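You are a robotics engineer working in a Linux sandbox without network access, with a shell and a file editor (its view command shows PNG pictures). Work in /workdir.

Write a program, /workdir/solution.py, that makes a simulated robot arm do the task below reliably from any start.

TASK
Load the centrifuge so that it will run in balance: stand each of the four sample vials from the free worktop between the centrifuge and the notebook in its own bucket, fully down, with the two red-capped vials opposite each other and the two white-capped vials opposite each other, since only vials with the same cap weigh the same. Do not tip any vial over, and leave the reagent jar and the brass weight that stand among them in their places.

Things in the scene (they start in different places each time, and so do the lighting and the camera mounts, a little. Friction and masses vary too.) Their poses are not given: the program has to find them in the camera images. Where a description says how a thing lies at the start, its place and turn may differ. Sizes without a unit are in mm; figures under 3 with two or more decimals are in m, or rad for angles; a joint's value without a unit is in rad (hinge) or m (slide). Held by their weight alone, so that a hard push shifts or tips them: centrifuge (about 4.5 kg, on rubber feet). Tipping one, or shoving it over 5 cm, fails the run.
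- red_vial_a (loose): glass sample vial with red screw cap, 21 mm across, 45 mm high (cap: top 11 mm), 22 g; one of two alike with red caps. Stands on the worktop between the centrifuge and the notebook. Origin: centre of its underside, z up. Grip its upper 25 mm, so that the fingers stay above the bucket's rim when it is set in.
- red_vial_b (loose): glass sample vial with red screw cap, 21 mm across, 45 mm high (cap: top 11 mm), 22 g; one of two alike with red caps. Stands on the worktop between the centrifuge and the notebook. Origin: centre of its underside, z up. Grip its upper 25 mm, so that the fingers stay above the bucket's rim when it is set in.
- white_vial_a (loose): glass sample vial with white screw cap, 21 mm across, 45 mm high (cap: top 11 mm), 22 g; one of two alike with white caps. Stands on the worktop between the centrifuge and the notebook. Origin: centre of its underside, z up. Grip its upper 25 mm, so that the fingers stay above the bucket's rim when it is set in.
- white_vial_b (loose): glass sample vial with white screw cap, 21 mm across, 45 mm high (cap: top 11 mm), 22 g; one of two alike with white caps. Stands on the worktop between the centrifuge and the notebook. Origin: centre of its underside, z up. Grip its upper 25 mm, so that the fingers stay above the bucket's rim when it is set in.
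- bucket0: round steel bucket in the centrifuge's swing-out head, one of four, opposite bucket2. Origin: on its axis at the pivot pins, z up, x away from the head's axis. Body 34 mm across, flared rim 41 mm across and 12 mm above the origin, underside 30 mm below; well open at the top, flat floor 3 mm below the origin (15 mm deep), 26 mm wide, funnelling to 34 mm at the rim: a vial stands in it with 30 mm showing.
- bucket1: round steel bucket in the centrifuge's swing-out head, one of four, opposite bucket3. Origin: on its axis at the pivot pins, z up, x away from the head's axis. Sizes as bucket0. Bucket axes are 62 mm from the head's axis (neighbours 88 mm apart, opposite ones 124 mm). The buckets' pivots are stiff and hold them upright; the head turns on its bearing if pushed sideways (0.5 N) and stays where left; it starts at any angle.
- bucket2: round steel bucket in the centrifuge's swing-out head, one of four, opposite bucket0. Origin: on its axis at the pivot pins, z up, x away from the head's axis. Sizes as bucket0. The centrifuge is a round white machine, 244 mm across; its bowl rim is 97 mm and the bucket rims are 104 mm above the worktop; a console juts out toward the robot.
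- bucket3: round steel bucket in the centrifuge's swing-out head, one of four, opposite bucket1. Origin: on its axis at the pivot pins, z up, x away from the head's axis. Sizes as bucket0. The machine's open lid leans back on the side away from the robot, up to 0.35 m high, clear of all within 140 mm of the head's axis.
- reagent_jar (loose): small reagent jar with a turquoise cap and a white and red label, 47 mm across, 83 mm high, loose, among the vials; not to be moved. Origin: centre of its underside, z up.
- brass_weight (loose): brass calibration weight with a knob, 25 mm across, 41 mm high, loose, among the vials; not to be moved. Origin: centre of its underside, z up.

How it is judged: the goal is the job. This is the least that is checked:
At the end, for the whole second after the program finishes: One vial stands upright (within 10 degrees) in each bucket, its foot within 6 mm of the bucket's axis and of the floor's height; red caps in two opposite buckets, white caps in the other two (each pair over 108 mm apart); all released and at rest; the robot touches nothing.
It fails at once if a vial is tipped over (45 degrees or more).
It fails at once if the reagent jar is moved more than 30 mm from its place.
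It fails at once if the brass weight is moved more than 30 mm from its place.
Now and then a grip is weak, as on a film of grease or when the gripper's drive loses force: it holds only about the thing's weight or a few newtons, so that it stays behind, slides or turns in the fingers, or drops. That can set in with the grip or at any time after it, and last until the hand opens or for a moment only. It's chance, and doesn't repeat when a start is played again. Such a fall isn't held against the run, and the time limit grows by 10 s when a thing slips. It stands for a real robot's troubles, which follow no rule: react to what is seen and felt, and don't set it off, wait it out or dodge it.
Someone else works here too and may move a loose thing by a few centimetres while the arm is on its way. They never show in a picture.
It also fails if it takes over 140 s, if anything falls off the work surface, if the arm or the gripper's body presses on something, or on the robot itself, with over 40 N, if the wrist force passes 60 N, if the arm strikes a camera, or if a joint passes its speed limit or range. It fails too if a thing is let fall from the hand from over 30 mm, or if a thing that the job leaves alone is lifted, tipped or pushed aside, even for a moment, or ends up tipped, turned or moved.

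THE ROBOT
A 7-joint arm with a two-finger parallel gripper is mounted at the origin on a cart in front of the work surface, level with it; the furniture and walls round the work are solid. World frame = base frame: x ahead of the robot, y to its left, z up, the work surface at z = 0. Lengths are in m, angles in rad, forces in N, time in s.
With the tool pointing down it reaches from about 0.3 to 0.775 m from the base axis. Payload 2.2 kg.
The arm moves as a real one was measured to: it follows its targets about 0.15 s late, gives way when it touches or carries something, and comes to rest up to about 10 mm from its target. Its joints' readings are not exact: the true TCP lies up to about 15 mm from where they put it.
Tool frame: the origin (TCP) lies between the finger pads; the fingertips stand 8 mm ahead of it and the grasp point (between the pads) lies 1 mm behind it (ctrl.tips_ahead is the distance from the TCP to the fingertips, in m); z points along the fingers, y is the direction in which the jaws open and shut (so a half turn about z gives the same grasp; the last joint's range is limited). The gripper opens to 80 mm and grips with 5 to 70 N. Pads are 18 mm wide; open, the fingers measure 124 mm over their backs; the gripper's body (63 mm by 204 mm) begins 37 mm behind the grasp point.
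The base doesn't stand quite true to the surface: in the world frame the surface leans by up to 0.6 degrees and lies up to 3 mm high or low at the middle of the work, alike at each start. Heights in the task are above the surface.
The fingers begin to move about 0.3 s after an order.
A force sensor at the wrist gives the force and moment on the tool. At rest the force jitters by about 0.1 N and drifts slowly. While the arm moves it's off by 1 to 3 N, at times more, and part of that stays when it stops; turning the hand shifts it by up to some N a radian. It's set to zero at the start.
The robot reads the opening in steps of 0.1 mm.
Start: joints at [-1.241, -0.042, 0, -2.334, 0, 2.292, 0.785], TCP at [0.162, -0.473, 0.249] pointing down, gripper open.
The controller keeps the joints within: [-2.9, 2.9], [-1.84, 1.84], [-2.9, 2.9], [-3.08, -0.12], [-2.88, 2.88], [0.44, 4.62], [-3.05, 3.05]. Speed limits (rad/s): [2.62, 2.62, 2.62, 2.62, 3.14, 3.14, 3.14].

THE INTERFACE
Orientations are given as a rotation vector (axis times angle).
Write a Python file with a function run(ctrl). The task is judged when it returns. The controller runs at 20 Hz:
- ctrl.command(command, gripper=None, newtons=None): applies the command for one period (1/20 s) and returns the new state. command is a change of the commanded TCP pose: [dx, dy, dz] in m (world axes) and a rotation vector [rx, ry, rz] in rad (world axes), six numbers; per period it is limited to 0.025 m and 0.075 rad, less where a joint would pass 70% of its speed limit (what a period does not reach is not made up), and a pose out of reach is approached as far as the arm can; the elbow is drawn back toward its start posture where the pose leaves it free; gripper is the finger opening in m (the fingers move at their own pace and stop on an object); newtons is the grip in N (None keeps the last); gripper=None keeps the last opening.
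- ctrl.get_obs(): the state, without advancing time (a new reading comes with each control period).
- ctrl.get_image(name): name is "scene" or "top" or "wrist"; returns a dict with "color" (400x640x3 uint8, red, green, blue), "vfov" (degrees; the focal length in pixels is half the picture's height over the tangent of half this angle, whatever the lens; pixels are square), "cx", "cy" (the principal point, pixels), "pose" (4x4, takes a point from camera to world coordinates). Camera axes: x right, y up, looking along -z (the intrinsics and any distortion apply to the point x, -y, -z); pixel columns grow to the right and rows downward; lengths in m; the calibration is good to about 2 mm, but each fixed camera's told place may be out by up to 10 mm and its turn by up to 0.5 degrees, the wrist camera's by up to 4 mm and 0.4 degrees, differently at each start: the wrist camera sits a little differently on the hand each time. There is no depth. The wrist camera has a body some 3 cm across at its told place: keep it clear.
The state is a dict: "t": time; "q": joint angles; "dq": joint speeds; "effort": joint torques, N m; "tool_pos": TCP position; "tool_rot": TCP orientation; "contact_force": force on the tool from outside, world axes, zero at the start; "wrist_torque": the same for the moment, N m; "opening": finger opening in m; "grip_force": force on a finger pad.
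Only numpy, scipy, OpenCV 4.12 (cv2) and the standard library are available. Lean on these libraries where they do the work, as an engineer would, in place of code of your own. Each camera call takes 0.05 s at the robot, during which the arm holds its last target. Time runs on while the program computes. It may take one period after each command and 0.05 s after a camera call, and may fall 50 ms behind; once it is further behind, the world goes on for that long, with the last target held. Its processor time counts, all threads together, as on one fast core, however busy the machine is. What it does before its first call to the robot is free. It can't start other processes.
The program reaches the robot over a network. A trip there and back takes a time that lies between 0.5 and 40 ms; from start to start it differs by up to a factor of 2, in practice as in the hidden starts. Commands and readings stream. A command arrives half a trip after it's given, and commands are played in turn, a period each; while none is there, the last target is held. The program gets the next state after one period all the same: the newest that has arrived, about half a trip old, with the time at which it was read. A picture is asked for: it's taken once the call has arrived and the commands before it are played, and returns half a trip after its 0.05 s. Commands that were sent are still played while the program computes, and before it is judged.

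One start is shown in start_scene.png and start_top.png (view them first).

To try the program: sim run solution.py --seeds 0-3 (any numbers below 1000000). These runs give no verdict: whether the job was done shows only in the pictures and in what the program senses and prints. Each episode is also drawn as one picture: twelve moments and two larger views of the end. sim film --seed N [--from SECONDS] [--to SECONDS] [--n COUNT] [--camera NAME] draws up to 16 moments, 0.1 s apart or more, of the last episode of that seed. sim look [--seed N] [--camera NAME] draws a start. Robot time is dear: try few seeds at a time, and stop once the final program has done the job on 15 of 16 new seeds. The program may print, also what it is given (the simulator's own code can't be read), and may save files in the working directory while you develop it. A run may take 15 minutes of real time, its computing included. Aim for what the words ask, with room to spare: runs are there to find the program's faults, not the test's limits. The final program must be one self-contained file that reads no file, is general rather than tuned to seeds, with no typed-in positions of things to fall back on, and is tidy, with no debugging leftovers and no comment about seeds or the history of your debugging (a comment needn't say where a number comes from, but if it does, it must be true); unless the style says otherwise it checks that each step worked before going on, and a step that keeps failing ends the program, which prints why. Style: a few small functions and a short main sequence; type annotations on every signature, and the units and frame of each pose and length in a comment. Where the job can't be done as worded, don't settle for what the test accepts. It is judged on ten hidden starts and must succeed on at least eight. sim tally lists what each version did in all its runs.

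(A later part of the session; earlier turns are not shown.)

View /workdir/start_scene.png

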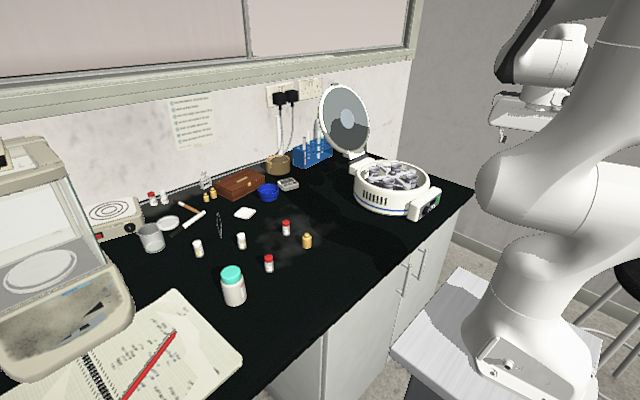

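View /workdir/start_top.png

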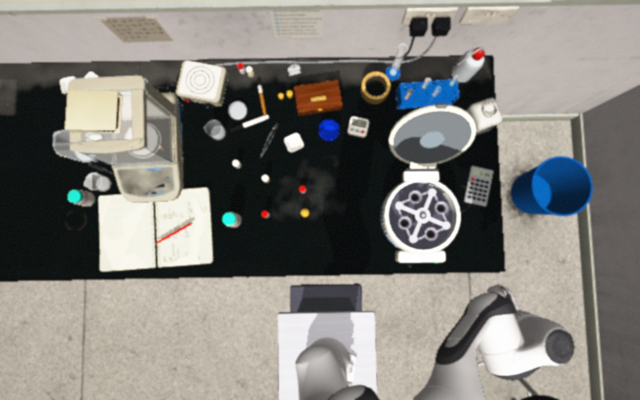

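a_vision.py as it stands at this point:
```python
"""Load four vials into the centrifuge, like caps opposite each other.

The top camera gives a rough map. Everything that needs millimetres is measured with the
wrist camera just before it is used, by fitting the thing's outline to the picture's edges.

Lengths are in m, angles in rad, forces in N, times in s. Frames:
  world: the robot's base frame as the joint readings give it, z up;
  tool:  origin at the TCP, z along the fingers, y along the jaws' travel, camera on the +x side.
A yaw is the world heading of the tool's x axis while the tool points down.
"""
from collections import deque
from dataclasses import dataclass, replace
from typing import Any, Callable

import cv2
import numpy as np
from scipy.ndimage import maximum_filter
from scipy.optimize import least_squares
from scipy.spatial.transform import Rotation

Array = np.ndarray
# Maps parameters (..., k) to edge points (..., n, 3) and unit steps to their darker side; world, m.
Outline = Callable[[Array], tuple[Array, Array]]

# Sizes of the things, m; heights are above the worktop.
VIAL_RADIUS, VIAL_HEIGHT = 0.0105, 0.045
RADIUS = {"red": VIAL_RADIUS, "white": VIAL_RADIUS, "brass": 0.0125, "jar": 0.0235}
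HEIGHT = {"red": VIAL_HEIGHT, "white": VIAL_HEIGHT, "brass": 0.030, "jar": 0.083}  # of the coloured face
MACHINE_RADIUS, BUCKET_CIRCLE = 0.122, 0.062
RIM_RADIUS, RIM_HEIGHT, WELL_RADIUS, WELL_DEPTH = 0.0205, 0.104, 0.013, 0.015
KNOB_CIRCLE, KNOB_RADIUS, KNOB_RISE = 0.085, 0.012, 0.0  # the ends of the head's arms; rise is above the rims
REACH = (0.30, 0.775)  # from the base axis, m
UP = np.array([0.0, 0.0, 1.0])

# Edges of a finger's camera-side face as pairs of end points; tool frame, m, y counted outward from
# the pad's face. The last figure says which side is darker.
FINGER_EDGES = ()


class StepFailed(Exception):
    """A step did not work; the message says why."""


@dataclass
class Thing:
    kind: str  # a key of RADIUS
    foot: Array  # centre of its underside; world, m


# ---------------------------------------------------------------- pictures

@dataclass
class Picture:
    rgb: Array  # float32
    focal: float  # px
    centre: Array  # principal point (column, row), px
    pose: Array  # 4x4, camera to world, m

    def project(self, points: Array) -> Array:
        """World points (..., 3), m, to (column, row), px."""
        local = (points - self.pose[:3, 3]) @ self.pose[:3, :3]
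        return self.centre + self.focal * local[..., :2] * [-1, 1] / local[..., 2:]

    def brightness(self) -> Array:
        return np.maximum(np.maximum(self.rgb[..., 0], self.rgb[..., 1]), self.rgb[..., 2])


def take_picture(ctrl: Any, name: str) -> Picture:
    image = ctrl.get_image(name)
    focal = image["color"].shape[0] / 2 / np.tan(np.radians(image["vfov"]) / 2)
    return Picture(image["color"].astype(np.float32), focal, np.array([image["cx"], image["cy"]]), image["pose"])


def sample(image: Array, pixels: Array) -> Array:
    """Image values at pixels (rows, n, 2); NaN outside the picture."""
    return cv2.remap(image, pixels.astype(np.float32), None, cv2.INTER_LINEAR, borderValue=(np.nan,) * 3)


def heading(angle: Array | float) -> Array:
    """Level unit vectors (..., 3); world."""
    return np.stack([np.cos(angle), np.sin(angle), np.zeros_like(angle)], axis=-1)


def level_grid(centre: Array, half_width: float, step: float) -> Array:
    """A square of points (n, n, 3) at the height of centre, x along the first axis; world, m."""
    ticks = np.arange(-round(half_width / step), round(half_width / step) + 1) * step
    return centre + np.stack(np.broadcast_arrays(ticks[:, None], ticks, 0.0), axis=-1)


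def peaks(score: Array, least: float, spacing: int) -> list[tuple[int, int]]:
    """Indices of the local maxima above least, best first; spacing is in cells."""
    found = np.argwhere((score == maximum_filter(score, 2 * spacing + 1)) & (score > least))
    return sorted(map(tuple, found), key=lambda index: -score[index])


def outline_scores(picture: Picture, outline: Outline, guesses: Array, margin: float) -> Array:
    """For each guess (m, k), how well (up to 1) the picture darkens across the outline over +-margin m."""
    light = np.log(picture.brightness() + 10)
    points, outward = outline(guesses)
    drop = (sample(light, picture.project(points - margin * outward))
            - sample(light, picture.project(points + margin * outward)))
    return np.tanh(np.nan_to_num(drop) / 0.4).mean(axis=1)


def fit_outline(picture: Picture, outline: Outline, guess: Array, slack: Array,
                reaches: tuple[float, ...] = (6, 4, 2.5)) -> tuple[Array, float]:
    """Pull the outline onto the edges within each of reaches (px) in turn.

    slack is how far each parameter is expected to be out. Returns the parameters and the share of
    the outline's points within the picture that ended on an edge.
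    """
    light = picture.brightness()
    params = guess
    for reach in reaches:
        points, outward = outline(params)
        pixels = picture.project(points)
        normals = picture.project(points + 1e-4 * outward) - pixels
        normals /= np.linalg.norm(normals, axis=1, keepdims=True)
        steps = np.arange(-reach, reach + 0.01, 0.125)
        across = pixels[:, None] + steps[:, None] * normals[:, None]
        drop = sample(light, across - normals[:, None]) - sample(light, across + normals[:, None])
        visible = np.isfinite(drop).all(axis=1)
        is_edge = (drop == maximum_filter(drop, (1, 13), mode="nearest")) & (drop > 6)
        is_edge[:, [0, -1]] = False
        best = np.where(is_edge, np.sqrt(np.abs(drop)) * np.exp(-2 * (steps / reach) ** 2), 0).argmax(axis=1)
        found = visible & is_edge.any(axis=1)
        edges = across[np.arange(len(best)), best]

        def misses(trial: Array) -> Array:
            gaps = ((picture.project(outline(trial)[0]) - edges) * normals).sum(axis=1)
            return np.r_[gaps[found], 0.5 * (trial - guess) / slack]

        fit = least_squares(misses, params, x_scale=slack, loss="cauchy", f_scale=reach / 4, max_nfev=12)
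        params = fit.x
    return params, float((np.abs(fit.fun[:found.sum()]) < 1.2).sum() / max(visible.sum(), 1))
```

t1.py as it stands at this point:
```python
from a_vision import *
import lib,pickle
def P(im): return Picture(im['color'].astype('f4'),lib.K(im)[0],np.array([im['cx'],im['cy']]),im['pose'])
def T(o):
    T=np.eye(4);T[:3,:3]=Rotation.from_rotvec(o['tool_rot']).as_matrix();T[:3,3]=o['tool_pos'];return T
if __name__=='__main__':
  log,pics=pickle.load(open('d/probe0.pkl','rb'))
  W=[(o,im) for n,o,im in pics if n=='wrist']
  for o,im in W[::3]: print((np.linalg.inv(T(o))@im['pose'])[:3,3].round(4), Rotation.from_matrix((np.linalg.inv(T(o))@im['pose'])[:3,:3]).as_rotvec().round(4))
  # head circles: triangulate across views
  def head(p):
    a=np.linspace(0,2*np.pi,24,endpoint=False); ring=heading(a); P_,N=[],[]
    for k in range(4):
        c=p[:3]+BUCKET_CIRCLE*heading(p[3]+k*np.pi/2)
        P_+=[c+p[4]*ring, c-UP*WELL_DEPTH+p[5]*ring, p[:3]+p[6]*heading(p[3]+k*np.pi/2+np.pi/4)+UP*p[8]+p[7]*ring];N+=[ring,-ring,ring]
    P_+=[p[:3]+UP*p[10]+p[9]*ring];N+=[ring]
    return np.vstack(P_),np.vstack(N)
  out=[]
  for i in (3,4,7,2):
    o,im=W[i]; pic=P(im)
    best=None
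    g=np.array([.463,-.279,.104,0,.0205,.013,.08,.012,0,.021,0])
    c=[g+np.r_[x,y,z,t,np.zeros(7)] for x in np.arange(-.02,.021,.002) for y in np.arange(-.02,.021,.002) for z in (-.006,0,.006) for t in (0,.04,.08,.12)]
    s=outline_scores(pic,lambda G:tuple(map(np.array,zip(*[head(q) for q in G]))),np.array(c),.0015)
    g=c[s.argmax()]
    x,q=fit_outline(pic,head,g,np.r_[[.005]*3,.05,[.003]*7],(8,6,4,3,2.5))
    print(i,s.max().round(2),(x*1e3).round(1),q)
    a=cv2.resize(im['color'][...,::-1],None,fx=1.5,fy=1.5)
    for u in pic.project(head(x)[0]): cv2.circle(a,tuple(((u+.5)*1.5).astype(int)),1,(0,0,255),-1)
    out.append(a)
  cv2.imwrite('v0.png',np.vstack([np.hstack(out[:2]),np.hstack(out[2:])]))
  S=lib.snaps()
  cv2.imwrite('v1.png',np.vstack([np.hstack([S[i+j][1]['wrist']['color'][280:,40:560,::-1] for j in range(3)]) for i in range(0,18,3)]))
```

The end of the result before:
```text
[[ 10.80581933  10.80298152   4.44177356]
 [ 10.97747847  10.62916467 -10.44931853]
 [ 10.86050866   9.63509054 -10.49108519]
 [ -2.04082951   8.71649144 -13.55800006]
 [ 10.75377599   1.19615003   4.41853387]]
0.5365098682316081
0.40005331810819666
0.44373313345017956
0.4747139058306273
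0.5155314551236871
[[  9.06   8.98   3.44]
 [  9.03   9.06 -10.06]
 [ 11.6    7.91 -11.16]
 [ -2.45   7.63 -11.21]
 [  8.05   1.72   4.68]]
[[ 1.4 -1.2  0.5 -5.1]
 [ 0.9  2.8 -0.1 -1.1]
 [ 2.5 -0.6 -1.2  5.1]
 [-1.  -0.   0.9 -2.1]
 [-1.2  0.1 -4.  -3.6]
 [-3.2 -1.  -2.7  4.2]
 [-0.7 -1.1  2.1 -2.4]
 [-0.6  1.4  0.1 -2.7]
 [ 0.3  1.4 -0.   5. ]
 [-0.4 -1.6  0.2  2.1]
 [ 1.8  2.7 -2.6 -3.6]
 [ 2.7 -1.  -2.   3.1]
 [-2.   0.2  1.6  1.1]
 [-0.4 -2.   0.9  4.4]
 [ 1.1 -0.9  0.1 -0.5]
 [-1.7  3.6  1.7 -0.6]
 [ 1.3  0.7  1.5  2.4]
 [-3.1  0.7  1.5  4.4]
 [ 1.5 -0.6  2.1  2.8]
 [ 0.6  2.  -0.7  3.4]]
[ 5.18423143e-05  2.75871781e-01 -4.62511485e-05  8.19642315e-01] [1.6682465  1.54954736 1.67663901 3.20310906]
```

```bash
cd /workdir; python3 - <<'E'
s=open('a_vision.py').read()
s=s.replace('''RIM_RADIUS, RIM_HEIGHT, WELL_RADIUS, WELL_DEPTH = 0.0205, 0.104, 0.013, 0.015
KNOB_CIRCLE, KNOB_RADIUS, KNOB_RISE = 0.085, 0.012, 0.0  # the ends of the head's arms; rise is above the rims
''','''RIM_HEIGHT, WELL_DEPTH = 0.104, 0.015
''')
s=s[:s.index('# Edges of a finger')]+'''# Circles seen on the head, m: (distance from its axis, turn from a bucket in rad, height above the rims,
# radius, +1 if darker outside or -1 if darker inside). Those off the axis come four times.
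HEAD_CIRCLES = (
    (BUCKET_CIRCLE, 0.0, 0.0, 0.0199, 1),  # bucket rim
    (BUCKET_CIRCLE, 0.0, -WELL_DEPTH, 0.0126, -1),  # bucket floor
    (0.079, np.pi / 4, -0.0056, 0.0125, 1),  # end of an arm
    (0.0, 0.0, -0.0073, 0.0235, 1),  # hub
)
# Edges of a finger's dark pad: (one end, other end, step into the pad); tool frame, m, with y counted
# outward from the gripping face.
PAD_EDGES = (
    ((0.0091, 0.0090, 0.0020), (0.0090, 0.0091, -0.0085), (0, -1, 0)),
    ((0.0099, 0.0079, -0.0112), (-0.0008, 0.0077, -0.0112), (0, -1, 0)),
    ((0.0082, 0.0026, 0.0045), (0.0089, 0.0081, 0.0036), (0, 0, -1)),
)
'''+s[s.index('\n\nclass StepFailed'):]
s+='''

# ---------------------------------------------------------------- top camera: the rough map

def colour_strength(rgb: Array, kind: str) -> Array:
    """How strongly each pixel shows the colour of a kind of thing, in grey levels."""
    red, green, blue = np.moveaxis(rgb, -1, 0)
    if kind == "red":
        return red - np.maximum(green, blue)
    if kind == "jar":
        return np.minimum(green, blue) - red
    if kind == "brass":
        return np.minimum(red, green) - blue
    return 2 * rgb.min(axis=-1) - rgb.max(axis=-1)


def ring_kernel(inner: float, outer: float) -> Array:
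    """A filter that averages between two radii, in cells."""
    distance = np.hypot(*np.mgrid[-int(outer):int(outer) + 1, -int(outer):int(outer) + 1])
    ring = ((distance >= inner) & (distance <= outer)).astype(np.float32)
    return ring / ring.sum()


def within_reach(points: Array) -> Array:
    """Which world points (..., 3), m, lie ahead of the robot and within its reach."""
    return (points[..., 0] > REACH[0]) & (np.hypot(points[..., 0], points[..., 1]) < REACH[1])


def find_spots(picture: Picture, kind: str, centre: Array, half_width: float) -> list[Thing]:
    """Lone round spots of the kind's colour and size, best first, in a square about centre (world, m)."""
    step = 0.002
    grid = level_grid(centre + HEIGHT[kind] * UP, half_width, step)
    strength = np.nan_to_num(colour_strength(sample(picture.rgb, picture.project(grid)), kind)).clip(0)
    radius = RADIUS[kind] / step
    score = (cv2.filter2D(strength, -1, ring_kernel(0, 0.8 * radius))
             - 2.5 * cv2.filter2D(strength, -1, ring_kernel(radius + 3, radius + 6)))
    return [Thing(kind, grid[index] - HEIGHT[kind] * UP)
            for index in peaks(score * within_reach(grid), 25, round(2 * radius))]


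def find_head_roughly(top: Picture) -> Array:
    """The head's pose: centre at rim height (world, m) and the heading of one bucket (rad)."""
    step = 0.003
    grid = level_grid(np.array([np.mean(REACH), 0.0, RIM_HEIGHT]), REACH[1] * 0.8, step)
    view = np.nan_to_num(sample(top.brightness(), top.project(grid)))
    plan = level_grid(np.zeros(3), MACHINE_RADIUS, step)
    half = len(plan) // 2
    distance = np.linalg.norm(plan, axis=-1)
    allowed = within_reach(grid)[half:-half, half:-half]
    best = (0.0, None)
    for turn in np.radians(np.arange(0, 90, 5)):
        along, across = np.sort(np.abs([plan @ heading(turn), plan @ heading(turn + np.pi / 2)]), axis=0)[::-1]
        arms = (along - across < 0.010) & (distance < 0.090) | (distance < 0.024)
        wells = np.hypot(along - BUCKET_CIRCLE, across) < 0.013
        bowl = np.abs(distance - 0.114) < 0.008
        template = np.select([arms | bowl, wells | (distance > MACHINE_RADIUS)], [1.0, 0.1], 0.45)
        match = cv2.matchTemplate(view, template.astype(np.float32), cv2.TM_CCOEFF_NORMED) * allowed
        row, column = np.unravel_index(match.argmax(), match.shape)
        if match.max() > best[0]:
            best = (match.max(), np.r_[grid[row + half, column + half], turn])
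    if best[0] < 0.5:
        raise StepFailed("the centrifuge is not to be seen")
    return best[1]


def find_things(top: Picture, head: Array) -> list[Thing]:
    """Up to two vials of each colour, the jar and the weight, on the worktop outside the centrifuge."""
    things = []
    for kind, count in (("red", 2), ("white", 2), ("jar", 1), ("brass", 1)):
        spots = find_spots(top, kind, np.array([np.mean(REACH), 0.0, 0.0]), 0.5)
        things += [spot for spot in spots if np.linalg.norm(spot.foot[:2] - head[:2]) > MACHINE_RADIUS + 0.02][:count]
    return things


def find_bulk(top: Picture) -> Array:
    """Points (n, 3; world, m) covering whatever is big enough to be tall, such as the lid and the balance."""
    step = 0.006
    grid = level_grid(np.array([np.mean(REACH), 0.0, 0.15]), 0.6, step)
    view = np.nan_to_num(sample(top.brightness(), top.project(grid)))
    worktop = np.percentile(view[within_reach(grid)], 20)
    disc = (ring_kernel(0, 0.04 / step) > 0).astype(np.uint8)
    return grid[cv2.morphologyEx((view > worktop + 40).astype(np.uint8), cv2.MORPH_OPEN, disc) > 0]


# ---------------------------------------------------------------- wrist camera: the fine measurements

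def calibrate_wrist_camera(picture: Picture, state: dict) -> Array:
    """How far the camera sits from its told place, judged by the finger pads; camera frame, m."""
    tool = Rotation.from_rotvec(state["tool_rot"])
    sides = np.array([[[1, 1, 1]], [[1, -1, 1]]])
    points = np.vstack([np.linspace(start, end, 10) for start, end, _ in PAD_EDGES]) + [0, state["opening"] / 2, 0]
    points = tool.apply((points * sides).reshape(-1, 3)) + state["tool_pos"]
    inward = tool.apply((np.repeat([edge[2] for edge in PAD_EDGES], 10, axis=0) * sides).reshape(-1, 3))

    def outline(shift: Array) -> tuple[Array, Array]:
        return points - shift[..., None, :], inward

    guesses = np.mgrid[-6:6.1:0.75, -6:6.1:0.75, -6:6.1:1.5].reshape(3, -1).T / 1000
    guess = guesses[outline_scores(picture, outline, guesses, 0.0007).argmax()]
    shift, share = fit_outline(picture, outline, guess, np.full(3, 0.003), (4, 2.5))
    if share < 0.55:
        raise StepFailed("the fingers are not to be seen in the wrist camera")
    return shift @ picture.pose[:3, :3]


def head_outline(head: Array) -> tuple[Array, Array]:
    """The Outline of the head for its pose (..., 4), as find_head_roughly gives it."""
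    points, darker = [], []
    for distance, turn, rise, radius, side in HEAD_CIRCLES:
        ring = heading(np.linspace(0, 2 * np.pi, 16 if distance else 32, endpoint=False))
        for quarter in range(4 if distance else 1):
            centre = head[..., :3] + distance * heading(head[..., 3] + turn + quarter * np.pi / 2) + rise * UP
            points.append(centre[..., None, :] + radius * ring)
            darker.append(side * ring)
    return np.concatenate(points, axis=-2), np.vstack(darker)


def measure_head(picture: Picture, guess: Array, spread: float) -> Array:
    """Refine the head's pose, whose centre may be out by spread, m."""
    for half_width, step, lifts, turns, margin in ((spread, 0.003, (-0.008, 0, 0.008), (-0.12, -0.06, 0, 0.06, 0.12), 0.0025),
                                                   (0.003, 0.001, (-0.004, 0, 0.004), (-0.03, 0, 0.03), 0.001)):
        centres = level_grid(guess[:3], half_width, step).reshape(-1, 3)
        guesses = np.vstack([np.c_[centres + lift * UP, np.full(len(centres), guess[3] + turn)]
                             for lift in lifts for turn in turns])
        guess = guesses[outline_scores(picture, head_outline, guesses, margin).argmax()]
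    head, share = fit_outline(picture, head_outline, guess, np.array([0.003, 0.003, 0.005, 0.05]))
    log("head", head, share)
    if share < 0.3:
        raise StepFailed("the centrifuge's head is not to be made out")
    return head


def bucket_floor(head: Array, bucket: int) -> Array:
    """Centre of the floor of a bucket, counted anticlockwise; world, m."""
    return head[:3] + BUCKET_CIRCLE * heading(head[3] + bucket * np.pi / 2) - WELL_DEPTH * UP


def vial_outline(picture: Picture, held: bool = False) -> Outline:
    """The silhouette of an upright vial, for its foot (..., 3). If held, the fingers hide the top."""
    arc = np.linspace(-np.pi / 2, np.pi / 2, 15)
    wall = np.linspace(0.003, 0.024 if held else 0.042, 8)
    parts = [(arc + np.pi, 0.0), (np.pi / 2, wall), (-np.pi / 2, wall)] + ([] if held else [(arc, VIAL_HEIGHT)])
    angles, heights = np.hstack([np.broadcast_arrays(*part) for part in parts])

    def outline(foot: Array) -> tuple[Array, Array]:
        away = foot - picture.pose[:3, 3]
        outward = heading(np.arctan2(away[..., 1:2], away[..., 0:1]) + angles)
        return foot[..., None, :] + VIAL_RADIUS * outward + heights[:, None] * UP, outward

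    return outline


def cap_colour(picture: Picture, foot: Array) -> str | None:
    """"red" or "white" if the picture shows such a cap on a vial standing at foot (world, m)."""
    spot = level_grid(foot + VIAL_HEIGHT * UP, 0.004, 0.002)
    rgb = np.median(sample(picture.rgb, picture.project(spot)), axis=(0, 1))
    if colour_strength(rgb, "red") > 0.45 * rgb.max():
        return "red"
    return "white" if colour_strength(rgb, "white") > max(0.45 * rgb.max(), 50) else None


def find_vials(picture: Picture, centre: Array, half_width: float) -> list[Thing]:
    """Vials standing on the worktop in a square about centre (world, m), to within a few mm."""
    grid = level_grid(centre, half_width, 0.002)
    score = outline_scores(picture, vial_outline(picture), grid.reshape(-1, 3), 0.0025).reshape(grid.shape[:2])
    log("peaks", [(grid[i], score[i], cap_colour(picture, grid[i])) for i in peaks(score, 0.45, 10)])
    feet = [grid[index] for index in peaks(score, 0.6, 10)]
    return [Thing(kind, foot) for foot in feet if (kind := cap_colour(picture, foot))]


def measure_vial(picture: Picture, guess: Array, drops: Array, held: bool = False) -> Array:
    """A vial's foot (world, m), sought about guess and lower than it by each of drops, m."""
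    outline = vial_outline(picture, held)
    guesses = np.vstack([level_grid(guess - drop * UP, 0.003 if held else 0.012, 0.001).reshape(-1, 3) for drop in drops])
    scores = outline_scores(picture, outline, guesses, 0.0008)
    foot, share = fit_outline(picture, outline, guesses[scores.argmax()], np.full(3, 0.004), (4, 2.5))
    log("vial", held, guess, foot, scores.max(), share)
    if share < 0.55:
        raise StepFailed("the vial is not where it should be")
    return foot
'''
s=s.replace('''class StepFailed''','''def log(*a):
    def f(v):
        if isinstance(v,np.ndarray): return (v*1e3).round(1).tolist()
        if isinstance(v,(list,tuple)): return [f(u) for u in v]
        return round(float(v),3) if isinstance(v,(float,np.floating)) else v
    print(*map(f,a))


class StepFailed''')
open('a_vision.py','w').write(s)
E
cat > t3.py <<'E'
from t1 import *
import time
out=[]
for k,(o,d) in enumerate(lib.snaps()):
    t=time.process_time()
    top=P(d['top']); h=find_head_roughly(top); t1=time.process_time(); th=find_things(top,h); b=find_bulk(top)
    w=P(d['wrist']); c=calibrate_wrist_camera(w,o)
    print(k,h.round(3),len(th),(Rotation.from_rotvec(o['tool_rot']).inv().apply(w.pose[:3,:3]@c)*1e3).round(1),[len(find_spots(top,q,np.array([.54,0,0]),.5)) for q in RADIUS],round(t1-t,2),round(time.process_time()-t1,2))
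    a=d['top']['color'][...,::-1].copy()
    for u in top.project(b[::3]): cv2.circle(a,tuple(u.astype(int)),0,(255,0,255),-1)
    for x in th: cv2.circle(a,tuple(top.project(x.foot+HEIGHT[x.kind]*UP).round().astype(int)),9,dict(red=(0,0,255),white=(255,255,255),jar=(255,255,0),brass=(0,255,255))[x.kind],1)
    for q in range(4): cv2.circle(a,tuple(top.project(bucket_floor(h,q)).round().astype(int)),2,(0,255,0),-1)
    out.append(a[70:280,150:500])
cv2.imwrite('v0.png',np.vstack([np.hstack(out[i:i+4]) for i in range(0,20,4)]))
log_,pics=pickle.load(open('d/probe0.pkl','rb'))
W=[(o,im) for n,o,im in pics if n=='wrist']
c=calibrate_wrist_camera(P(W[0][1]),W[0][0])
def PC(im):
    p=P(im);q=p.pose.copy();q[:3,3]+=q[:3,:3]@c;return replace(p,pose=q)
for i in (2,3,4,7): measure_head(PC(W[i][1]),np.array([.47,-.279,.104,0]),.024)
for i in (10,11,12,13,14):
    o,im=W[i];p=PC(im);t=time.process_time();v=find_vials(p,o['tool_pos']*[1,1,0],.09);print(time.process_time()-t,o['q'].round(2))
    measure_vial(p,v[0].foot,np.arange(-.012,.013,.004))
print(W[3][0]['q'])
E
python3 t3.py
```

View /workdir/v0.png

```text
0 [ 0.462 -0.276  0.104  0.087] 6 [ 1.3 -1.3  0.3] [7, 2, 1, 1] 0.17 1.69
1 [ 0.444 -0.189  0.104  0.698] 6 [ 1.1  2.7 -0.2] [6, 3, 1, 1] 0.12 1.45
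2 [ 0.45  -0.234  0.104  0.349] 6 [ 2.7 -0.5 -1.3] [7, 4, 1, 1] 0.1 1.25
3 [ 0.55  -0.234  0.104  0.698] 6 [-1.  -0.1  0.7] [6, 5, 1, 1] 0.15 1.44
4 [ 0.478 -0.189  0.104  0.436] 6 [-1.1 -0.  -4.2] [7, 2, 1, 1] 0.16 1.97
5 [ 0.507 -0.141  0.104  0.262] 6 [-3.  -0.8 -2.6] [6, 2, 1, 1] 0.13 1.78
6 [ 0.55  -0.174  0.104  1.396] 6 [-0.5 -1.2  1.9] [6, 2, 1, 1] 0.23 1.53
7 [ 0.57  -0.309  0.104  0.175] 6 [-0.6  1.3 -0.1] [7, 3, 1, 1] 0.24 1.43
8 [ 0.456 -0.282  0.104  0.873] 6 [ 0.7  1.6 -0. ] [8, 2, 1, 1] 0.1 1.53
9 [ 0.568 -0.261  0.104  1.484] 6 [-0.4 -1.5  0.3] [7, 2, 1, 1] 0.14 1.32
10 [ 0.576 -0.294  0.104  1.396] 6 [ 1.9  2.6 -2.7] [7, 2, 1, 1] 0.11 1.14
11 [ 0.526 -0.15   0.104  0.698] 6 [ 2.8 -0.8 -2. ] [7, 2, 1, 1] 0.11 1.67
12 [ 0.456 -0.309  0.104  0.436] 6 [-1.9  0.3  1.6] [7, 2, 1, 1] 0.26 1.67
13 [ 0.57  -0.165  0.104  0.349] 6 [-0.2 -1.7  1. ] [6, 3, 1, 1] 0.21 1.69
14 [ 0.507 -0.249  0.104  1.134] 6 [ 1.3 -0.9 -0. ] [6, 4, 1, 1] 0.19 1.86
15 [ 0.474 -0.264  0.104  0.175] 6 [-1.6  3.6  1.6] [7, 2, 1, 1] 0.26 1.52
16 [ 0.538 -0.195  0.104  0.698] 6 [1.5 0.7 1.3] [7, 4, 1, 1] 0.16 1.55
17 [ 0.484 -0.282  0.104  1.309] 6 [-2.8  0.9  1.5] [6, 2, 1, 1] 0.17 1.63
18 [ 0.492 -0.273  0.104  1.134] 6 [ 2.  -0.4  1.9] [7, 3, 1, 1] 0.2 1.66
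19 [ 0.54  -0.267  0.104  0.175] 6 [ 0.8  2.1 -0.8] [7, 2, 1, 1] 0.14 1.53
head [459.0, -288.0, 111.0, 85.9] 0.844
head [459.4, -287.2, 110.6, 91.8] 0.719
head [460.1, -286.1, 110.8, 92.8] 0.645
head [458.5, -288.7, 110.6, 89.8] 0.777
peaks [[[521.0, -18.9, 0.0], 0.994, 'white'], [[427.0, 37.1, 0.0], 0.545, None], [[455.0, 31.1, 0.0], 0.513, 'white'], [[451.0, 65.1, 0.0], 0.501, None]]
0.20825125200000372 [ 0.03  0.17 -0.05 -2.33  0.01  2.49  0.76]
vial False [521.0, -18.9, 0.0] [520.0, -19.8, -0.3] 0.957 0.826
peaks [[[518.2, -18.6, 0.0], 0.995, 'white'], [[442.2, 31.4, 0.0], 0.464, 'white']]
0.21598125799999934 [ 0.02  0.29 -0.04 -2.33  0.01  2.61  0.76]
vial False [518.2, -18.6, 0.0] [520.8, -18.8, 3.1] 0.948 0.848
peaks [[[518.9, -18.5, 0.0], 0.996, 'white']]
0.2069880790000056 [ 0.01  0.36 -0.03 -2.32  0.01  2.67  0.76]
vial False [518.9, -18.5, 0.0] [520.7, -18.4, 3.4] 0.969 0.87
peaks [[[623.0, 150.6, 0.0], 0.996, 'red'], [[707.0, 104.6, 0.0], 0.502, 'white'], [[533.0, 84.6, 0.0], 0.45, 'white']]
0.1469270329999972 [ 0.2   0.52  0.04 -1.88 -0.01  2.42  1.02]
vial False [623.0, 150.6, 0.0] [624.4, 151.4, 4.2] 0.96 0.761
peaks [[[621.8, 151.3, 0.0], 0.997, 'red'], [[707.8, 105.3, 0.0], 0.506, None]]
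0.10538902199999711 [ 0.21  0.62  0.03 -1.86 -0.01  2.46  1.02]
vial False [621.8, 151.3, 0.0] [623.6, 152.0, 4.2] 0.956 0.913
[-0.69178567  0.02053746  0.03309682 -2.33372683  0.00520921  2.3361176
 -1.43107634]
```

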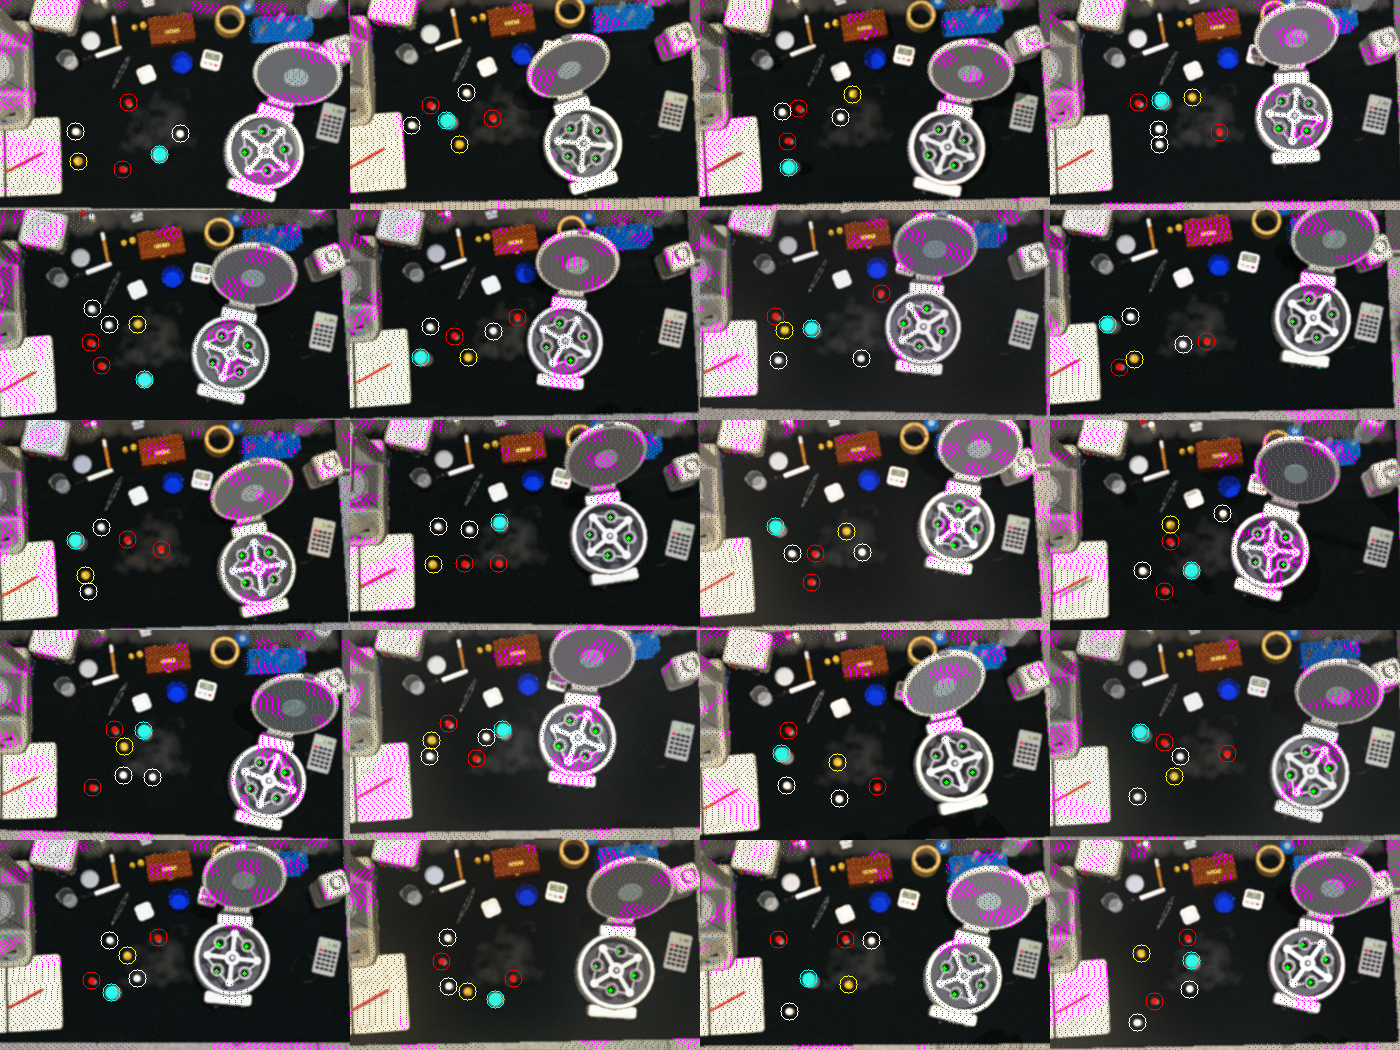

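```bash
cd /workdir; cat > b_task.py <<'E'


# ---------------------------------------------------------------- the arm

PERIOD = 0.05  # s
LAG = 3  # periods by which the arm follows its targets
FAST, MODERATE, SLOW = 0.30, 0.12, 0.035  # m/s
TURN_RATE = 1.2  # rad/s
YAW_RANGE = (-2.0, 3.6)  # about the bearing of the TCP from the base, rad; keeps the last joint in range


def pointing_down(yaw: float) -> Rotation:
    return Rotation.from_euler("xz", [np.pi, yaw])


class Arm:
    """Moves the downward-pointing tool. A pose is (x, y, z, yaw) of the TCP; world, m and rad."""

    def __init__(self, ctrl: Any) -> None:
        self.ctrl = ctrl
        self.state = ctrl.get_obs()
        self.sent = (self.state["tool_pos"], Rotation.from_rotvec(self.state["tool_rot"]))
        camera_side = self.sent[1].apply([1, 0, 0])
        self.pose = np.r_[self.sent[0], np.arctan2(camera_side[1], camera_side[0])]  # the pose aimed at
        self.recent = deque([self.pose] * (LAG + 1), maxlen=LAG + 1)
        self.trim = np.zeros(6)  # added to the aim against friction and sag; world, m and rotation vector
        self.holding = False
        self.camera_shift = calibrate_wrist_camera(take_picture(ctrl, "wrist"), self.state)  # camera frame, m

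    def look(self) -> Picture:
        picture = take_picture(self.ctrl, "wrist")
        pose = picture.pose.copy()
        pose[:3, 3] += pose[:3, :3] @ self.camera_shift
        return replace(picture, pose=pose)

    def step(self, pose: Array, gain: Array | float = 0.0, **grip: float) -> Array:
        """Aim at pose for one period and trim by gain. Returns the following error, laid out like trim."""
        position, rotation = pose[:3] + self.trim[:3], Rotation.from_rotvec(self.trim[3:]) * pointing_down(pose[3])
        self.state = self.ctrl.command(np.r_[position - self.sent[0], (rotation * self.sent[1].inv()).as_rotvec()], **grip)
        self.sent, self.pose = (position, rotation), pose
        self.recent.append(pose)
        due = self.recent[0]
        error = np.r_[due[:3] - self.state["tool_pos"],
                      (pointing_down(due[3]) * Rotation.from_rotvec(self.state["tool_rot"]).inv()).as_rotvec()]
        limit = np.repeat([0.012, 0.04], 3)
        self.trim = np.clip(self.trim + gain * error, -limit, limit)
        if self.holding and self.state["opening"] < VIAL_RADIUS:
            self.holding = False
            raise StepFailed("the vial has slipped out of the fingers")
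        return error

    def move(self, waypoints: list[Array], speed: float, gain: Array | float = 0.0) -> None:
        """Pass through the poses at speed (m/s), with rounded corners."""
        poses = np.array([self.pose, *waypoints])
        legs = np.diff(poses, axis=0)
        durations = np.maximum(np.linalg.norm(legs[:, :3], axis=1) / speed, np.abs(legs[:, 3]) / TURN_RATE)
        times = np.r_[0, np.cumsum(durations + 1e-6)]
        blend = 4 if speed > MODERATE else 2  # periods to either side
        ticks = np.arange(-blend, times[-1] / PERIOD + blend + 1) * PERIOD
        path = np.stack([np.interp(ticks, times, column) for column in poses.T], axis=1)
        for pose in uniform_filter1d(path, 2 * blend + 1, axis=0, mode="nearest")[1:]:
            self.step(pose, gain)

    def settle(self, tolerance: float) -> None:
        """Come to rest, trimming for up to 1.5 s until the TCP is within tolerance (m) of its aim."""
        for count in range(30):
            error = self.step(self.pose, 0.15 if count >= LAG else 0.0)
            if (count > LAG and np.linalg.norm(error[:3]) < tolerance and np.linalg.norm(error[3:5]) < 15 * tolerance
                    and np.abs(self.state["dq"]).max() < 0.02):
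                break
        log("settle", self.state["t"], count, error)

    def set_fingers(self, opening: float) -> None:
        """Open or close to opening (m) and wait until the fingers have stopped."""
        self.holding = False
        for count in range(40):
            before = self.state["opening"]
            self.step(self.pose, gripper=opening, newtons=GRIP_FORCE)
            if count > 9 and abs(self.state["opening"] - before) < 0.0002:
                break

    def at_height(self, height: float) -> Array:
        """The present aim, raised or lowered to height (m)."""
        return np.r_[self.pose[:2], height, self.pose[3]]

    def to_tool(self, point: Array) -> Array:
        """A world point in the tool frame, m."""
        return Rotation.from_rotvec(self.state["tool_rot"]).inv().apply(point - self.state["tool_pos"])

    def to_world(self, point: Array) -> Array:
        """A tool-frame point in the world, m."""
        return Rotation.from_rotvec(self.state["tool_rot"]).apply(point) + self.state["tool_pos"]


# ---------------------------------------------------------------- the job

TRAVEL_HEIGHT = 0.22  # of the TCP, m; a carried vial clears the loaded ones
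GRIP_HEIGHT = 0.034  # of the TCP above a vial's foot, m
JAW_GAP = 0.042  # m
GRIP_FORCE, TOUCH_FORCE = 25.0, 3.5  # N
SIDEWAYS = np.array([0.12, 0.12, 0.0, 0.12, 0.12, 0.12])  # trim gains for going straight up or down
ATTEMPTS = 4
# Outlines of the hand seen from above: (centre x, half size in x, half size in y); tool frame, m.
FINGERS, BODY, CAMERA = (0.0, 0.012, JAW_GAP / 2 + 0.022), (0.0, 0.032, 0.102), (0.06, 0.03, 0.025)


@dataclass
class Bench:
    head: Array  # see find_head_roughly
    things: list[Thing]  # those on the worktop
    bulk: Array  # see find_bulk


def travel(arm: Arm, bench: Bench, point: Array, yaw: float) -> None:
    """Go above a world point (m), crossing and turning on the side of the head away from the lid."""
    start, end = arm.at_height(TRAVEL_HEIGHT), np.r_[point[:2], TRAVEL_HEIGHT, yaw]
    lane = np.array([bench.head[0], bench.head[1] + 0.4, np.inf, np.inf])
    arm.move([start, np.minimum(start, lane), np.minimum(end, lane), end], FAST)
    arm.settle(0.004)


def reachable_yaw(point: Array, yaw: float) -> float:
    """The yaw (rad) nearest to the given heading that the last joint allows above a world point (m)."""
    low, high = np.arctan2(point[1], point[0]) + np.array(YAW_RANGE)
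    middle = (low + high) / 2
    return float(np.clip(middle + (yaw - middle + np.pi) % (2 * np.pi) - np.pi, low, high))


def loading_yaw(head: Array, bucket: int) -> float:
    """The yaw (rad) that puts the camera over the hub, whence it sees the most of the head."""
    return reachable_yaw(bucket_floor(head, bucket), head[3] + bucket * np.pi / 2 + np.pi)


def crowding(bench: Bench, vial: Thing, yaw: float) -> float:
    """How far the hand, gripping the vial at yaw (rad), comes within a safe margin of other things; m."""
    def intrusion(part: tuple[float, float, float], centres: Array, radius: float) -> float:
        local = (np.reshape(centres, (-1, 3)) - vial.foot) @ heading(np.array([yaw, yaw + np.pi / 2])).T
        beyond = np.abs(local - [part[0], 0]) - part[1:]
        gaps = np.linalg.norm(beyond.clip(0), axis=1) + beyond.max(axis=1).clip(max=0) - radius
        return float(np.max(0.025 - gaps, initial=0))

    others = [thing for thing in bench.things if thing is not vial]
    tall = [(thing.foot, RADIUS["jar"]) for thing in others if thing.kind == "jar"] + [(bench.head[:3], MACHINE_RADIUS)]
    return float(np.linalg.norm(
        [intrusion(FINGERS, thing.foot, RADIUS[thing.kind]) for thing in others]
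        + [intrusion(part, *obstacle) for part in (BODY, CAMERA) for obstacle in tall]
        + [0.3 * intrusion(part, bench.bulk, 0.0) for part in (BODY, CAMERA)]))


def gripping_yaw(bench: Bench, vial: Thing, wish: float) -> float:
    """The yaw (rad) with the most room for the hand; among equals, the nearest to wish."""
    yaws = np.arctan2(vial.foot[1], vial.foot[0]) + np.linspace(*YAW_RANGE, 57)
    return min(yaws, key=lambda yaw: crowding(bench, vial, yaw) + 0.001 * abs(yaw - wish))


def update_things(bench: Bench, picture: Picture, centre: Array) -> list[Thing]:
    """Correct the map from a wrist picture taken above centre (world, m). Returns the things seen."""
    seen = find_vials(picture, centre, 0.09)
    for kind in ("jar", "brass"):
        seen += [spot for spot in find_spots(picture, kind, centre, 0.16)
                 if all(np.linalg.norm(spot.foot - thing.foot) > 0.025 for thing in seen)][:1]
    gaps = np.array([[np.linalg.norm(old.foot - new.foot) if old.kind == new.kind else 1.0 for new in seen]
                     for old in bench.things]).clip(max=0.08)
    replaced = [old for old, new in zip(*linear_sum_assignment(gaps)) if gaps[old, new] < 0.08]
    log("seen", [(t.kind, t.foot) for t in seen], [bench.things[i].foot for i in replaced])
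    bench.things = seen + [thing for index, thing in enumerate(bench.things) if index not in replaced]
    return seen


def approach(arm: Arm, bench: Bench, colour: str, wish: float) -> Thing:
    """Go above a vial of this colour with room for the hand, at a yaw near wish (rad) if possible."""
    vials = [thing for thing in bench.things if thing.kind == colour]
    if not vials:
        raise StepFailed(f"no {colour} vial is standing on the worktop")
    vial = min(vials, key=lambda thing: crowding(bench, thing, gripping_yaw(bench, thing, wish)))
    yaw = gripping_yaw(bench, vial, wish)
    for _ in range(3):
        travel(arm, bench, vial.foot, yaw)
        centre = arm.at_height(0.0)[:3]
        vials = [thing for thing in update_things(bench, arm.look(), centre) if thing.kind == colour]
        if not vials:
            raise VialMissing(f"the {colour} vial is not where it was")
        vial = min(vials, key=lambda thing: np.linalg.norm(thing.foot - centre))
        yaw = gripping_yaw(bench, vial, arm.pose[3])
        log("approach", arm.state["t"], arm.pose[3], yaw, crowding(bench, vial, arm.pose[3]), crowding(bench, vial, yaw))
        if crowding(bench, vial, arm.pose[3]) < crowding(bench, vial, yaw) + 0.005:
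            return vial
    raise StepFailed("found no steady way to grip the vial")


def pick(arm: Arm, vial: Thing) -> Array:
    """Grip and lift the vial below the hand. Returns its foot in the tool frame, m."""
    foot, yaw = vial.foot, arm.pose[3]
    arm.move([np.r_[foot[:2], 0.14, yaw], np.r_[foot[:2], 0.09, yaw]], FAST)
    arm.settle(0.003)
    foot = measure_vial(arm.look(), foot, np.arange(-0.015, 0.016, 0.005))
    arm.move([np.r_[foot + (VIAL_HEIGHT + 0.018) * UP, yaw]], MODERATE)
    arm.settle(0.0012)
    foot = measure_vial(arm.look(), foot, np.zeros(1))
    arm.move([np.r_[foot + GRIP_HEIGHT * UP, yaw]], SLOW, SIDEWAYS)
    arm.settle(0.001)
    foot = measure_vial(arm.look(), foot, np.zeros(1), held=True)
    log("before grip", arm.to_tool(foot), arm.state["contact_force"] / 1e3)
    arm.set_fingers(0.0)
    log("gripped", arm.state["t"], arm.state["opening"], arm.state["grip_force"], arm.state["contact_force"] / 1e3)
    if abs(arm.state["opening"] - 2 * VIAL_RADIUS) > 0.003:
        raise StepFailed("the fingers did not close on the vial")
    arm.holding = True
    held = arm.to_tool(foot) * [1, 0, 1]
    arm.move([arm.at_height(arm.pose[2] + 0.02)], MODERATE / 2, SIDEWAYS)
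    arm.settle(0.004)
    held = arm.to_tool(measure_vial(arm.look(), arm.to_world(held), np.arange(-0.002, 0.017, 0.002), held=True))
    log("in hand", held)
    arm.move([arm.at_height(0.10)], MODERATE)
    return held


def lower_until_touch(arm: Arm, lowest: float) -> bool:
    """Go straight down until something pushes back or the TCP's aim reaches the height lowest, m."""
    forces = [arm.state["contact_force"][2]]
    while arm.pose[2] > lowest:
        arm.step(arm.at_height(arm.pose[2] - 0.6 * SLOW * PERIOD), SIDEWAYS)
        forces.append(arm.state["contact_force"][2])
        if np.mean(forces[-2:]) - np.median(forces) > TOUCH_FORCE:
            break
    log("forces", np.array(forces) / 1e3)
    return arm.pose[2] > lowest


def place(arm: Arm, bench: Bench, bucket: int, held: Array) -> None:
    """Stand the held vial, whose foot is at held (tool frame, m), on the bucket's floor and let go."""
    def above_floor(height: float) -> Array:
        return np.r_[bucket_floor(bench.head, bucket) + height * UP - pointing_down(yaw).apply(held), yaw]

    yaw = loading_yaw(bench.head, bucket)
    travel(arm, bench, bucket_floor(bench.head, bucket), yaw)
    bench.head = measure_head(arm.look(), bench.head, 0.012)
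    arm.move([above_floor(WELL_DEPTH + 0.010)], MODERATE)
    arm.settle(0.0015)
    picture = arm.look()
    bench.head = measure_head(picture, bench.head, 0.003)
    try:
        log("in hand 2", arm.to_tool(measure_vial(picture, arm.to_world(held), np.arange(-0.002, 0.017, 0.002), held=True)))
    except StepFailed:
        pass
    arm.move([above_floor(WELL_DEPTH + 0.006)], SLOW)
    arm.settle(0.001)
    touched = lower_until_touch(arm, above_floor(-0.010)[2])
    log("touch", arm.state["t"], touched, arm.to_world(held) - bucket_floor(bench.head, bucket), arm.state["contact_force"] / 1e3)
    arm.move([arm.at_height(arm.state["tool_pos"][2])], MODERATE)
    arm.look()
    arm.set_fingers(JAW_GAP)
    arm.move([arm.at_height(arm.pose[2] + 0.04)], MODERATE / 2, SIDEWAYS)
    arm.settle(0.004)
    arm.look()


class VialMissing(StepFailed):
    pass


def run(ctrl: Any) -> None:
    cv2.setNumThreads(1)
    arm = Arm(ctrl)
    top = take_picture(ctrl, "top")
    head = find_head_roughly(top)
    bench = Bench(head, find_things(top, head), find_bulk(top))
    arm.step(arm.pose, gripper=JAW_GAP)
    travel(arm, bench, head, 0.0)
    bench.head = measure_head(arm.look(), head, 0.027)
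    for bucket, colour in enumerate(("red", "white", "red", "white")):
        vial = approach(arm, bench, colour, loading_yaw(bench.head, bucket))
        held = pick(arm, vial)
        bench.things = [thing for thing in bench.things if thing is not vial]
        place(arm, bench, bucket, held)
E
sed -i 's/^from scipy.ndimage import maximum_filter/from scipy.ndimage import maximum_filter, uniform_filter1d/; s/^from scipy.optimize import least_squares/from scipy.optimize import least_squares, linear_sum_assignment/' a_vision.py
cat > c_rec.py <<'E'

_run=run
def run(ctrl):
    import pickle,traceback
    class Rec:
        tips_ahead=ctrl.tips_ahead
        def __init__(s): s.log=[];s.pics=[]
        def get_obs(s): return ctrl.get_obs()
        def command(s,*a,**k):
            o=ctrl.command(*a,**k); s.log.append(o); return o
        def get_image(s,n):
            im=ctrl.get_image(n); s.pics.append((n,ctrl.get_obs(),im)); return im
    r=Rec()
    try: _run(r)
    except Exception: print(traceback.format_exc()[-700:])
    name='d/r%d.pkl'%([p for p in r.pics if p[0]=='top'][0][2]['pose'][2,3]*1e7)
    print('END',round(r.log[-1]['t'],1),name); pickle.dump((r.log,r.pics),open(name,'wb'))
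E
cat > sheet.py <<'E'
import sys,pickle,cv2,numpy as np
log,pics=pickle.load(open(sys.argv[1],'rb'))
idx=eval(sys.argv[2]) if len(sys.argv)>2 else range(len(pics)); sc=float(sys.argv[3]) if len(sys.argv)>3 else .5
out=[]
for i in idx:
    a=cv2.resize(pics[i][2]['color'][...,::-1],None,fx=sc,fy=sc,interpolation=cv2.INTER_AREA); cv2.putText(a,'%d %.1f'%(i,pics[i][1]['t']),(3,14),0,.5,(0,255,255)); out.append(a)
n=int(1920/(640*sc)); out+=[out[0]*0]*(-len(out)%n)
cv2.imwrite('v0.png',np.vstack([np.hstack(out[i:i+n]) for i in range(0,len(out),n)]))
E
cat a_vision.py b_task.py c_rec.py > dev.py; sim run dev.py --seeds 0
```

```text
seed 0: ran (112.38 s, 5.72 s of it while the program computed)
  peaks (forces smoothed over 0.04 s; joint_speed as a share of its limit): {'wrist_N': 5.8, 'joint_speed': 0.56}
  printed:
    settle 3.867 29 [-0.1, 0.8, 0.6, 2.6, -4.7, -3.6]
    head [461.2, -287.3, 111.6, 86.7] 0.629
    settle 9.683 29 [-0.5, -0.4, 0.9, -0.4, -1.7, 1.8]
    peaks [[[409.5, 164.0, 0.0], 0.999, 'red']]
    seen [['red', [409.5, 164.0, 0.0]], ['jar', [451.5, 44.0, 0.0]], ['brass', [429.5, 312.0, 0.0]]] [[405.5, 172.0, 0.0], [453.5, 50.0, 0.0], [431.5, 318.0, 0.0]]
    approach 9.683 2.801 2.781 0.001 0.0
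    settle 11.483 12 [-1.1, 0.0, 1.1, 2.5, 9.1, -1.2]
    vial False [409.5, 164.0, 0.0] [408.3, 167.6, -1.4] 0.968 0.761
    settle 13.05 20 [0.2, 0.5, 0.3, 3.2, 1.7, -4.2]
    vial False [408.3, 167.6, -1.4] [408.1, 168.2, -0.2] 0.928 0.696
    settle 15.608 29 [-1.1, -0.6, 0.9, 0.1, 0.4, 4.8]
    vial True [408.1, 168.2, -0.2] [407.1, 168.2, 2.4] 0.947 0.871
    before grip [1.8, -1.3, 30.5] [0.2, -1.6, 0.0]
    gripped 16.317 0.02 24.997 [0.2, -1.4, 0.4]
    settle 17.817 18 [0.8, 0.4, -1.7, 1.5, -0.7, -0.1]
    vial True [405.9, 168.2, 25.1] [402.9, 169.1, 31.0] 0.979 0.935
    in hand [4.5, -0.1, 24.5]
    settle 22.533 29 [-1.6, -0.7, 1.0, -11.7, 4.4, 1.2]
    head [461.1, -289.0, 113.0, 88.0] 0.537
    settle 25.025 29 [-1.0, 0.6, 0.5, 2.5, 2.8, -0.5]
    head [461.6, -287.2, 112.6, 90.9] 0.478
    vial True [524.0, -284.2, 122.5] [528.9, -284.2, 118.2] 0.682 0.871
    in hand 2 [-0.4, 0.0, 28.8]
    settle 27.033 29 [1.3, -0.7, -0.2, 0.5, 0.9, -0.1]
    forces [0.2, -0.2, -0.1, 0.1, -0.3, -0.4, -0.5, -0.5, 0.1, 0.4, 0.1, -0.0, 0.3, -0.7, -0.2, 0.1, -0.1, -0.3, -0.2, -0.2, 3.3, 1.1, 4.3, 3.3]
    touch 28.183 True [0.6, -0.3, 3.0] [0.2, -0.9, 3.3]
    settle 31.1 17 [-0.1, 0.0, -1.3, -0.4, -0.2, 0.1]
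    settle 37.833 29 [-2.0, 0.2, 0.4, 1.9, -3.8, -0.0]
    peaks [[[523.5, -20.0, 0.0], 0.989, 'white']]
    seen [['white', [523.5, -20.0, 0.0]], ['jar', [457.5, 40.0, 0.0]]] [[451.5, 44.0, 0.0], [521.5, -14.0, 0.0]]
    approach 37.833 -1.127 -1.138 0.0 0.0
    settle 39.817 15 [-1.5, 0.3, 1.1, 2.7, 2.9, -0.2]
    vial False [523.5, -20.0, 0.0] [521.7, -18.0, 3.6] 0.909 0.848
    settle 41.333 20 [0.8, 0.5, -0.8, 4.8, 0.7, -4.1]
    vial False [521.7, -18.0, 3.6] [521.5, -17.6, 3.5] 0.916 0.783
    settle 43.95 29 [-1.3, -0.0, 0.6, 0.4, 1.1, 3.9]
    vial True [521.5, -17.6, 3.5] [522.6, -20.3, 11.4] 0.885 0.903
    before grip [2.4, 1.4, 25.6] [-0.1, 0.3, 0.3]
    gripped 44.667 0.02 24.998 [-0.1, 0.2, 0.7]
    settle 46.167 18 [0.2, -0.0, -1.6, 0.6, -2.4, -0.0]
    vial True [522.4, -20.0, 33.8] [522.1, -19.1, 32.3] 0.922 0.839
    in hand [1.8, -0.2, 26.8]
    settle 50.025 29 [-1.5, 0.6, 0.1, -3.0, -4.3, 1.4]
    head [463.3, -287.1, 111.9, 85.9] 0.644
    settle 52.483 29 [-1.9, 0.6, 0.0, -3.0, 3.5, -1.6]
    head [463.5, -285.6, 112.0, 88.4] 0.481
    vial True [460.0, -225.8, 121.9] [459.9, -224.7, 120.0] 0.564 0.774
    in hand 2 [0.7, -0.2, 28.7]
    settle 54.45 29 [0.9, -0.4, -1.3, 1.0, 1.0, 0.9]
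    forces [0.1, -0.0, 0.1, 0.3, 0.1, 0.4, 0.1, 0.1, -0.2, -0.2, -0.3, 0.0, -0.6, -0.4, -0.3, -0.1, 0.3, 0.1, -0.2, 0.5, 0.4, 0.5, 1.3, 3.8, 4.4]
    touch 55.65 True [0.3, -0.2, 2.8] [-0.5, 0.3, 4.4]
    settle 58.567 17 [-0.0, -0.0, -0.8, -0.4, 0.4, -2.0]
    settle 63.375 29 [-1.9, 0.7, 1.0, 10.4, 1.2, -4.8]
    peaks [[[625.5, 150.0, 0.0], 0.996, 'red'], [[705.5, 104.0, 0.0], 0.529, 'white']]
    seen [['red', [625.5, 150.0, 0.0]]] [[625.5, 154.0, 0.0]]
    approach 63.375 0.041 0.035 0.0 0.0
    settle 65.85 22 [-0.5, -0.2, 0.9, -1.8, 1.9, 0.1]
    vial False [625.5, 150.0, 0.0] [623.4, 151.9, 3.9] 0.961 0.913
    settle 66.875 9 [0.7, 0.2, 0.7, -3.3, 5.6, 0.4]
    vial False [623.4, 151.9, 3.9] [623.2, 152.2, 4.3] 0.975 0.87
    settle 68.692 13 [-0.5, -0.2, -0.5, 0.1, -1.3, -0.1]
    vial True [623.2, 152.2, 4.3] [625.7, 152.1, 10.9] 0.974 0.935
    before grip [2.1, 0.3, 27.9] [-0.8, -0.3, 0.2]
    gripped 69.408 0.02 24.988 [-1.2, -0.2, 0.5]
    settle 70.958 19 [1.5, 0.4, -1.8, 1.0, -1.9, 0.2]
    vial True [623.6, 151.9, 33.2] [623.5, 151.7, 33.0] 0.979 0.871
    in hand [1.9, 0.2, 27.1]
    settle 75.825 29 [-1.5, 1.0, 1.4, -1.7, 0.2, -0.2]
    head [461.0, -286.0, 111.1, 70.1] 0.725
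    settle 78.275 29 [-1.0, 0.1, 1.4, -4.5, 2.5, 1.1]
    head [461.7, -284.7, 111.5, 72.0] 0.556
    vial True [400.2, -290.3, 119.7] [398.3, -290.0, 121.0] 0.721 0.742
    in hand 2 [-0.1, -0.3, 25.8]
    settle 79.25 9 [0.0, -0.8, -0.5, -6.0, 5.9, -0.6]
    forces [0.2, 0.1, 0.2, 0.2, 0.2, 0.4, 0.2, 0.1, -0.3, -0.1, 0.3, 0.4, 0.7, 0.1, -0.1, -0.2, -0.3, 5.0, 0.2, 0.3, 0.3, 0.6, 0.5, 0.4, -0.0, 2.3, 1.0, 5.3, 4.1]
    touch 80.65 True [0.0, -0.1, 3.2] [-1.6, 0.5, 4.1]
    settle 82.908 4 [-0.3, 0.1, 0.8, -2.8, -1.0, -0.1]
    settle 87.65 29 [-1.6, 0.4, 1.2, 14.3, 6.1, 7.8]
    peaks [[[533.5, 324.0, 0.0], 0.998, 'white'], [[439.5, 312.0, 0.0], 0.987, None], [[569.5, 396.0, 0.0], 0.547, 'white']]
    seen [['white', [533.5, 324.0, 0.0]], ['brass', [439.5, 314.0, 0.0]]] [[429.5, 312.0, 0.0], [527.5, 326.0, 0.0]]
    approach 87.65 -1.446 -1.454 0.01 0.01
    settle 90.392 29 [-0.8, -0.6, 1.9, -1.8, 0.7, -0.2]
    vial False [533.5, 324.0, 0.0] [528.7, 325.0, 3.0] 0.952 0.696
    settle 92.158 23 [-0.7, -0.4, 0.8, -2.0, 3.0, 0.0]
    vial False [528.7, 325.0, 3.0] [528.3, 325.8, 3.3] 0.934 0.696
    settle 94.767 29 [-1.1, -0.7, 0.5, -0.4, 0.7, -0.1]
    vial True [528.3, 325.8, 3.3] [528.7, 326.7, 4.0] 0.954 0.903
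    before grip [-0.2, 0.6, 32.8] [0.2, 0.3, 0.2]
    gripped 95.475 0.02 24.965 [-0.0, 0.0, 1.3]
    settle 96.975 18 [0.5, 0.3, -1.4, 1.2, -1.0, 0.0]
    vial True [527.7, 325.7, 25.9] [528.5, 322.9, 31.6] 0.961 0.871
    in hand [2.7, -0.4, 27.1]
    settle 103.292 29 [-1.7, 0.1, 1.6, -9.2, 3.0, -2.5]
    head [459.1, -287.9, 111.7, 79.9] 0.695
    settle 105.725 29 [-0.8, 0.9, 1.8, 1.4, 1.7, -9.6]
    head [459.9, -286.3, 111.2, 83.2] 0.569
    vial True [464.8, -350.6, 119.8] [464.8, -351.0, 119.2] 0.598 0.774
    in hand 2 [2.2, -0.5, 27.7]
    settle 107.692 29 [0.6, -0.4, -0.8, 0.2, 0.5, 0.6]
    forces [-0.0, 0.2, 0.2, 0.1, -0.0, -0.3, 0.3, 0.0, 0.1, 0.5, 0.6, 0.6, 0.4, 0.3, 0.1, -0.2, -0.1, 0.1, 0.1, 0.1, 0.2, 7.9]
    touch 108.742 True [-0.7, 0.5, 4.0] [-1.7, -0.2, 7.9]
    settle 110.95 4 [-0.7, 0.5, 3.8, -0.8, 1.6, -0.2]
    END 111.0 d/r13920597.pkl
seed 0 drawn, picture: /workdir/pics/film_24_0.png
1 run
```

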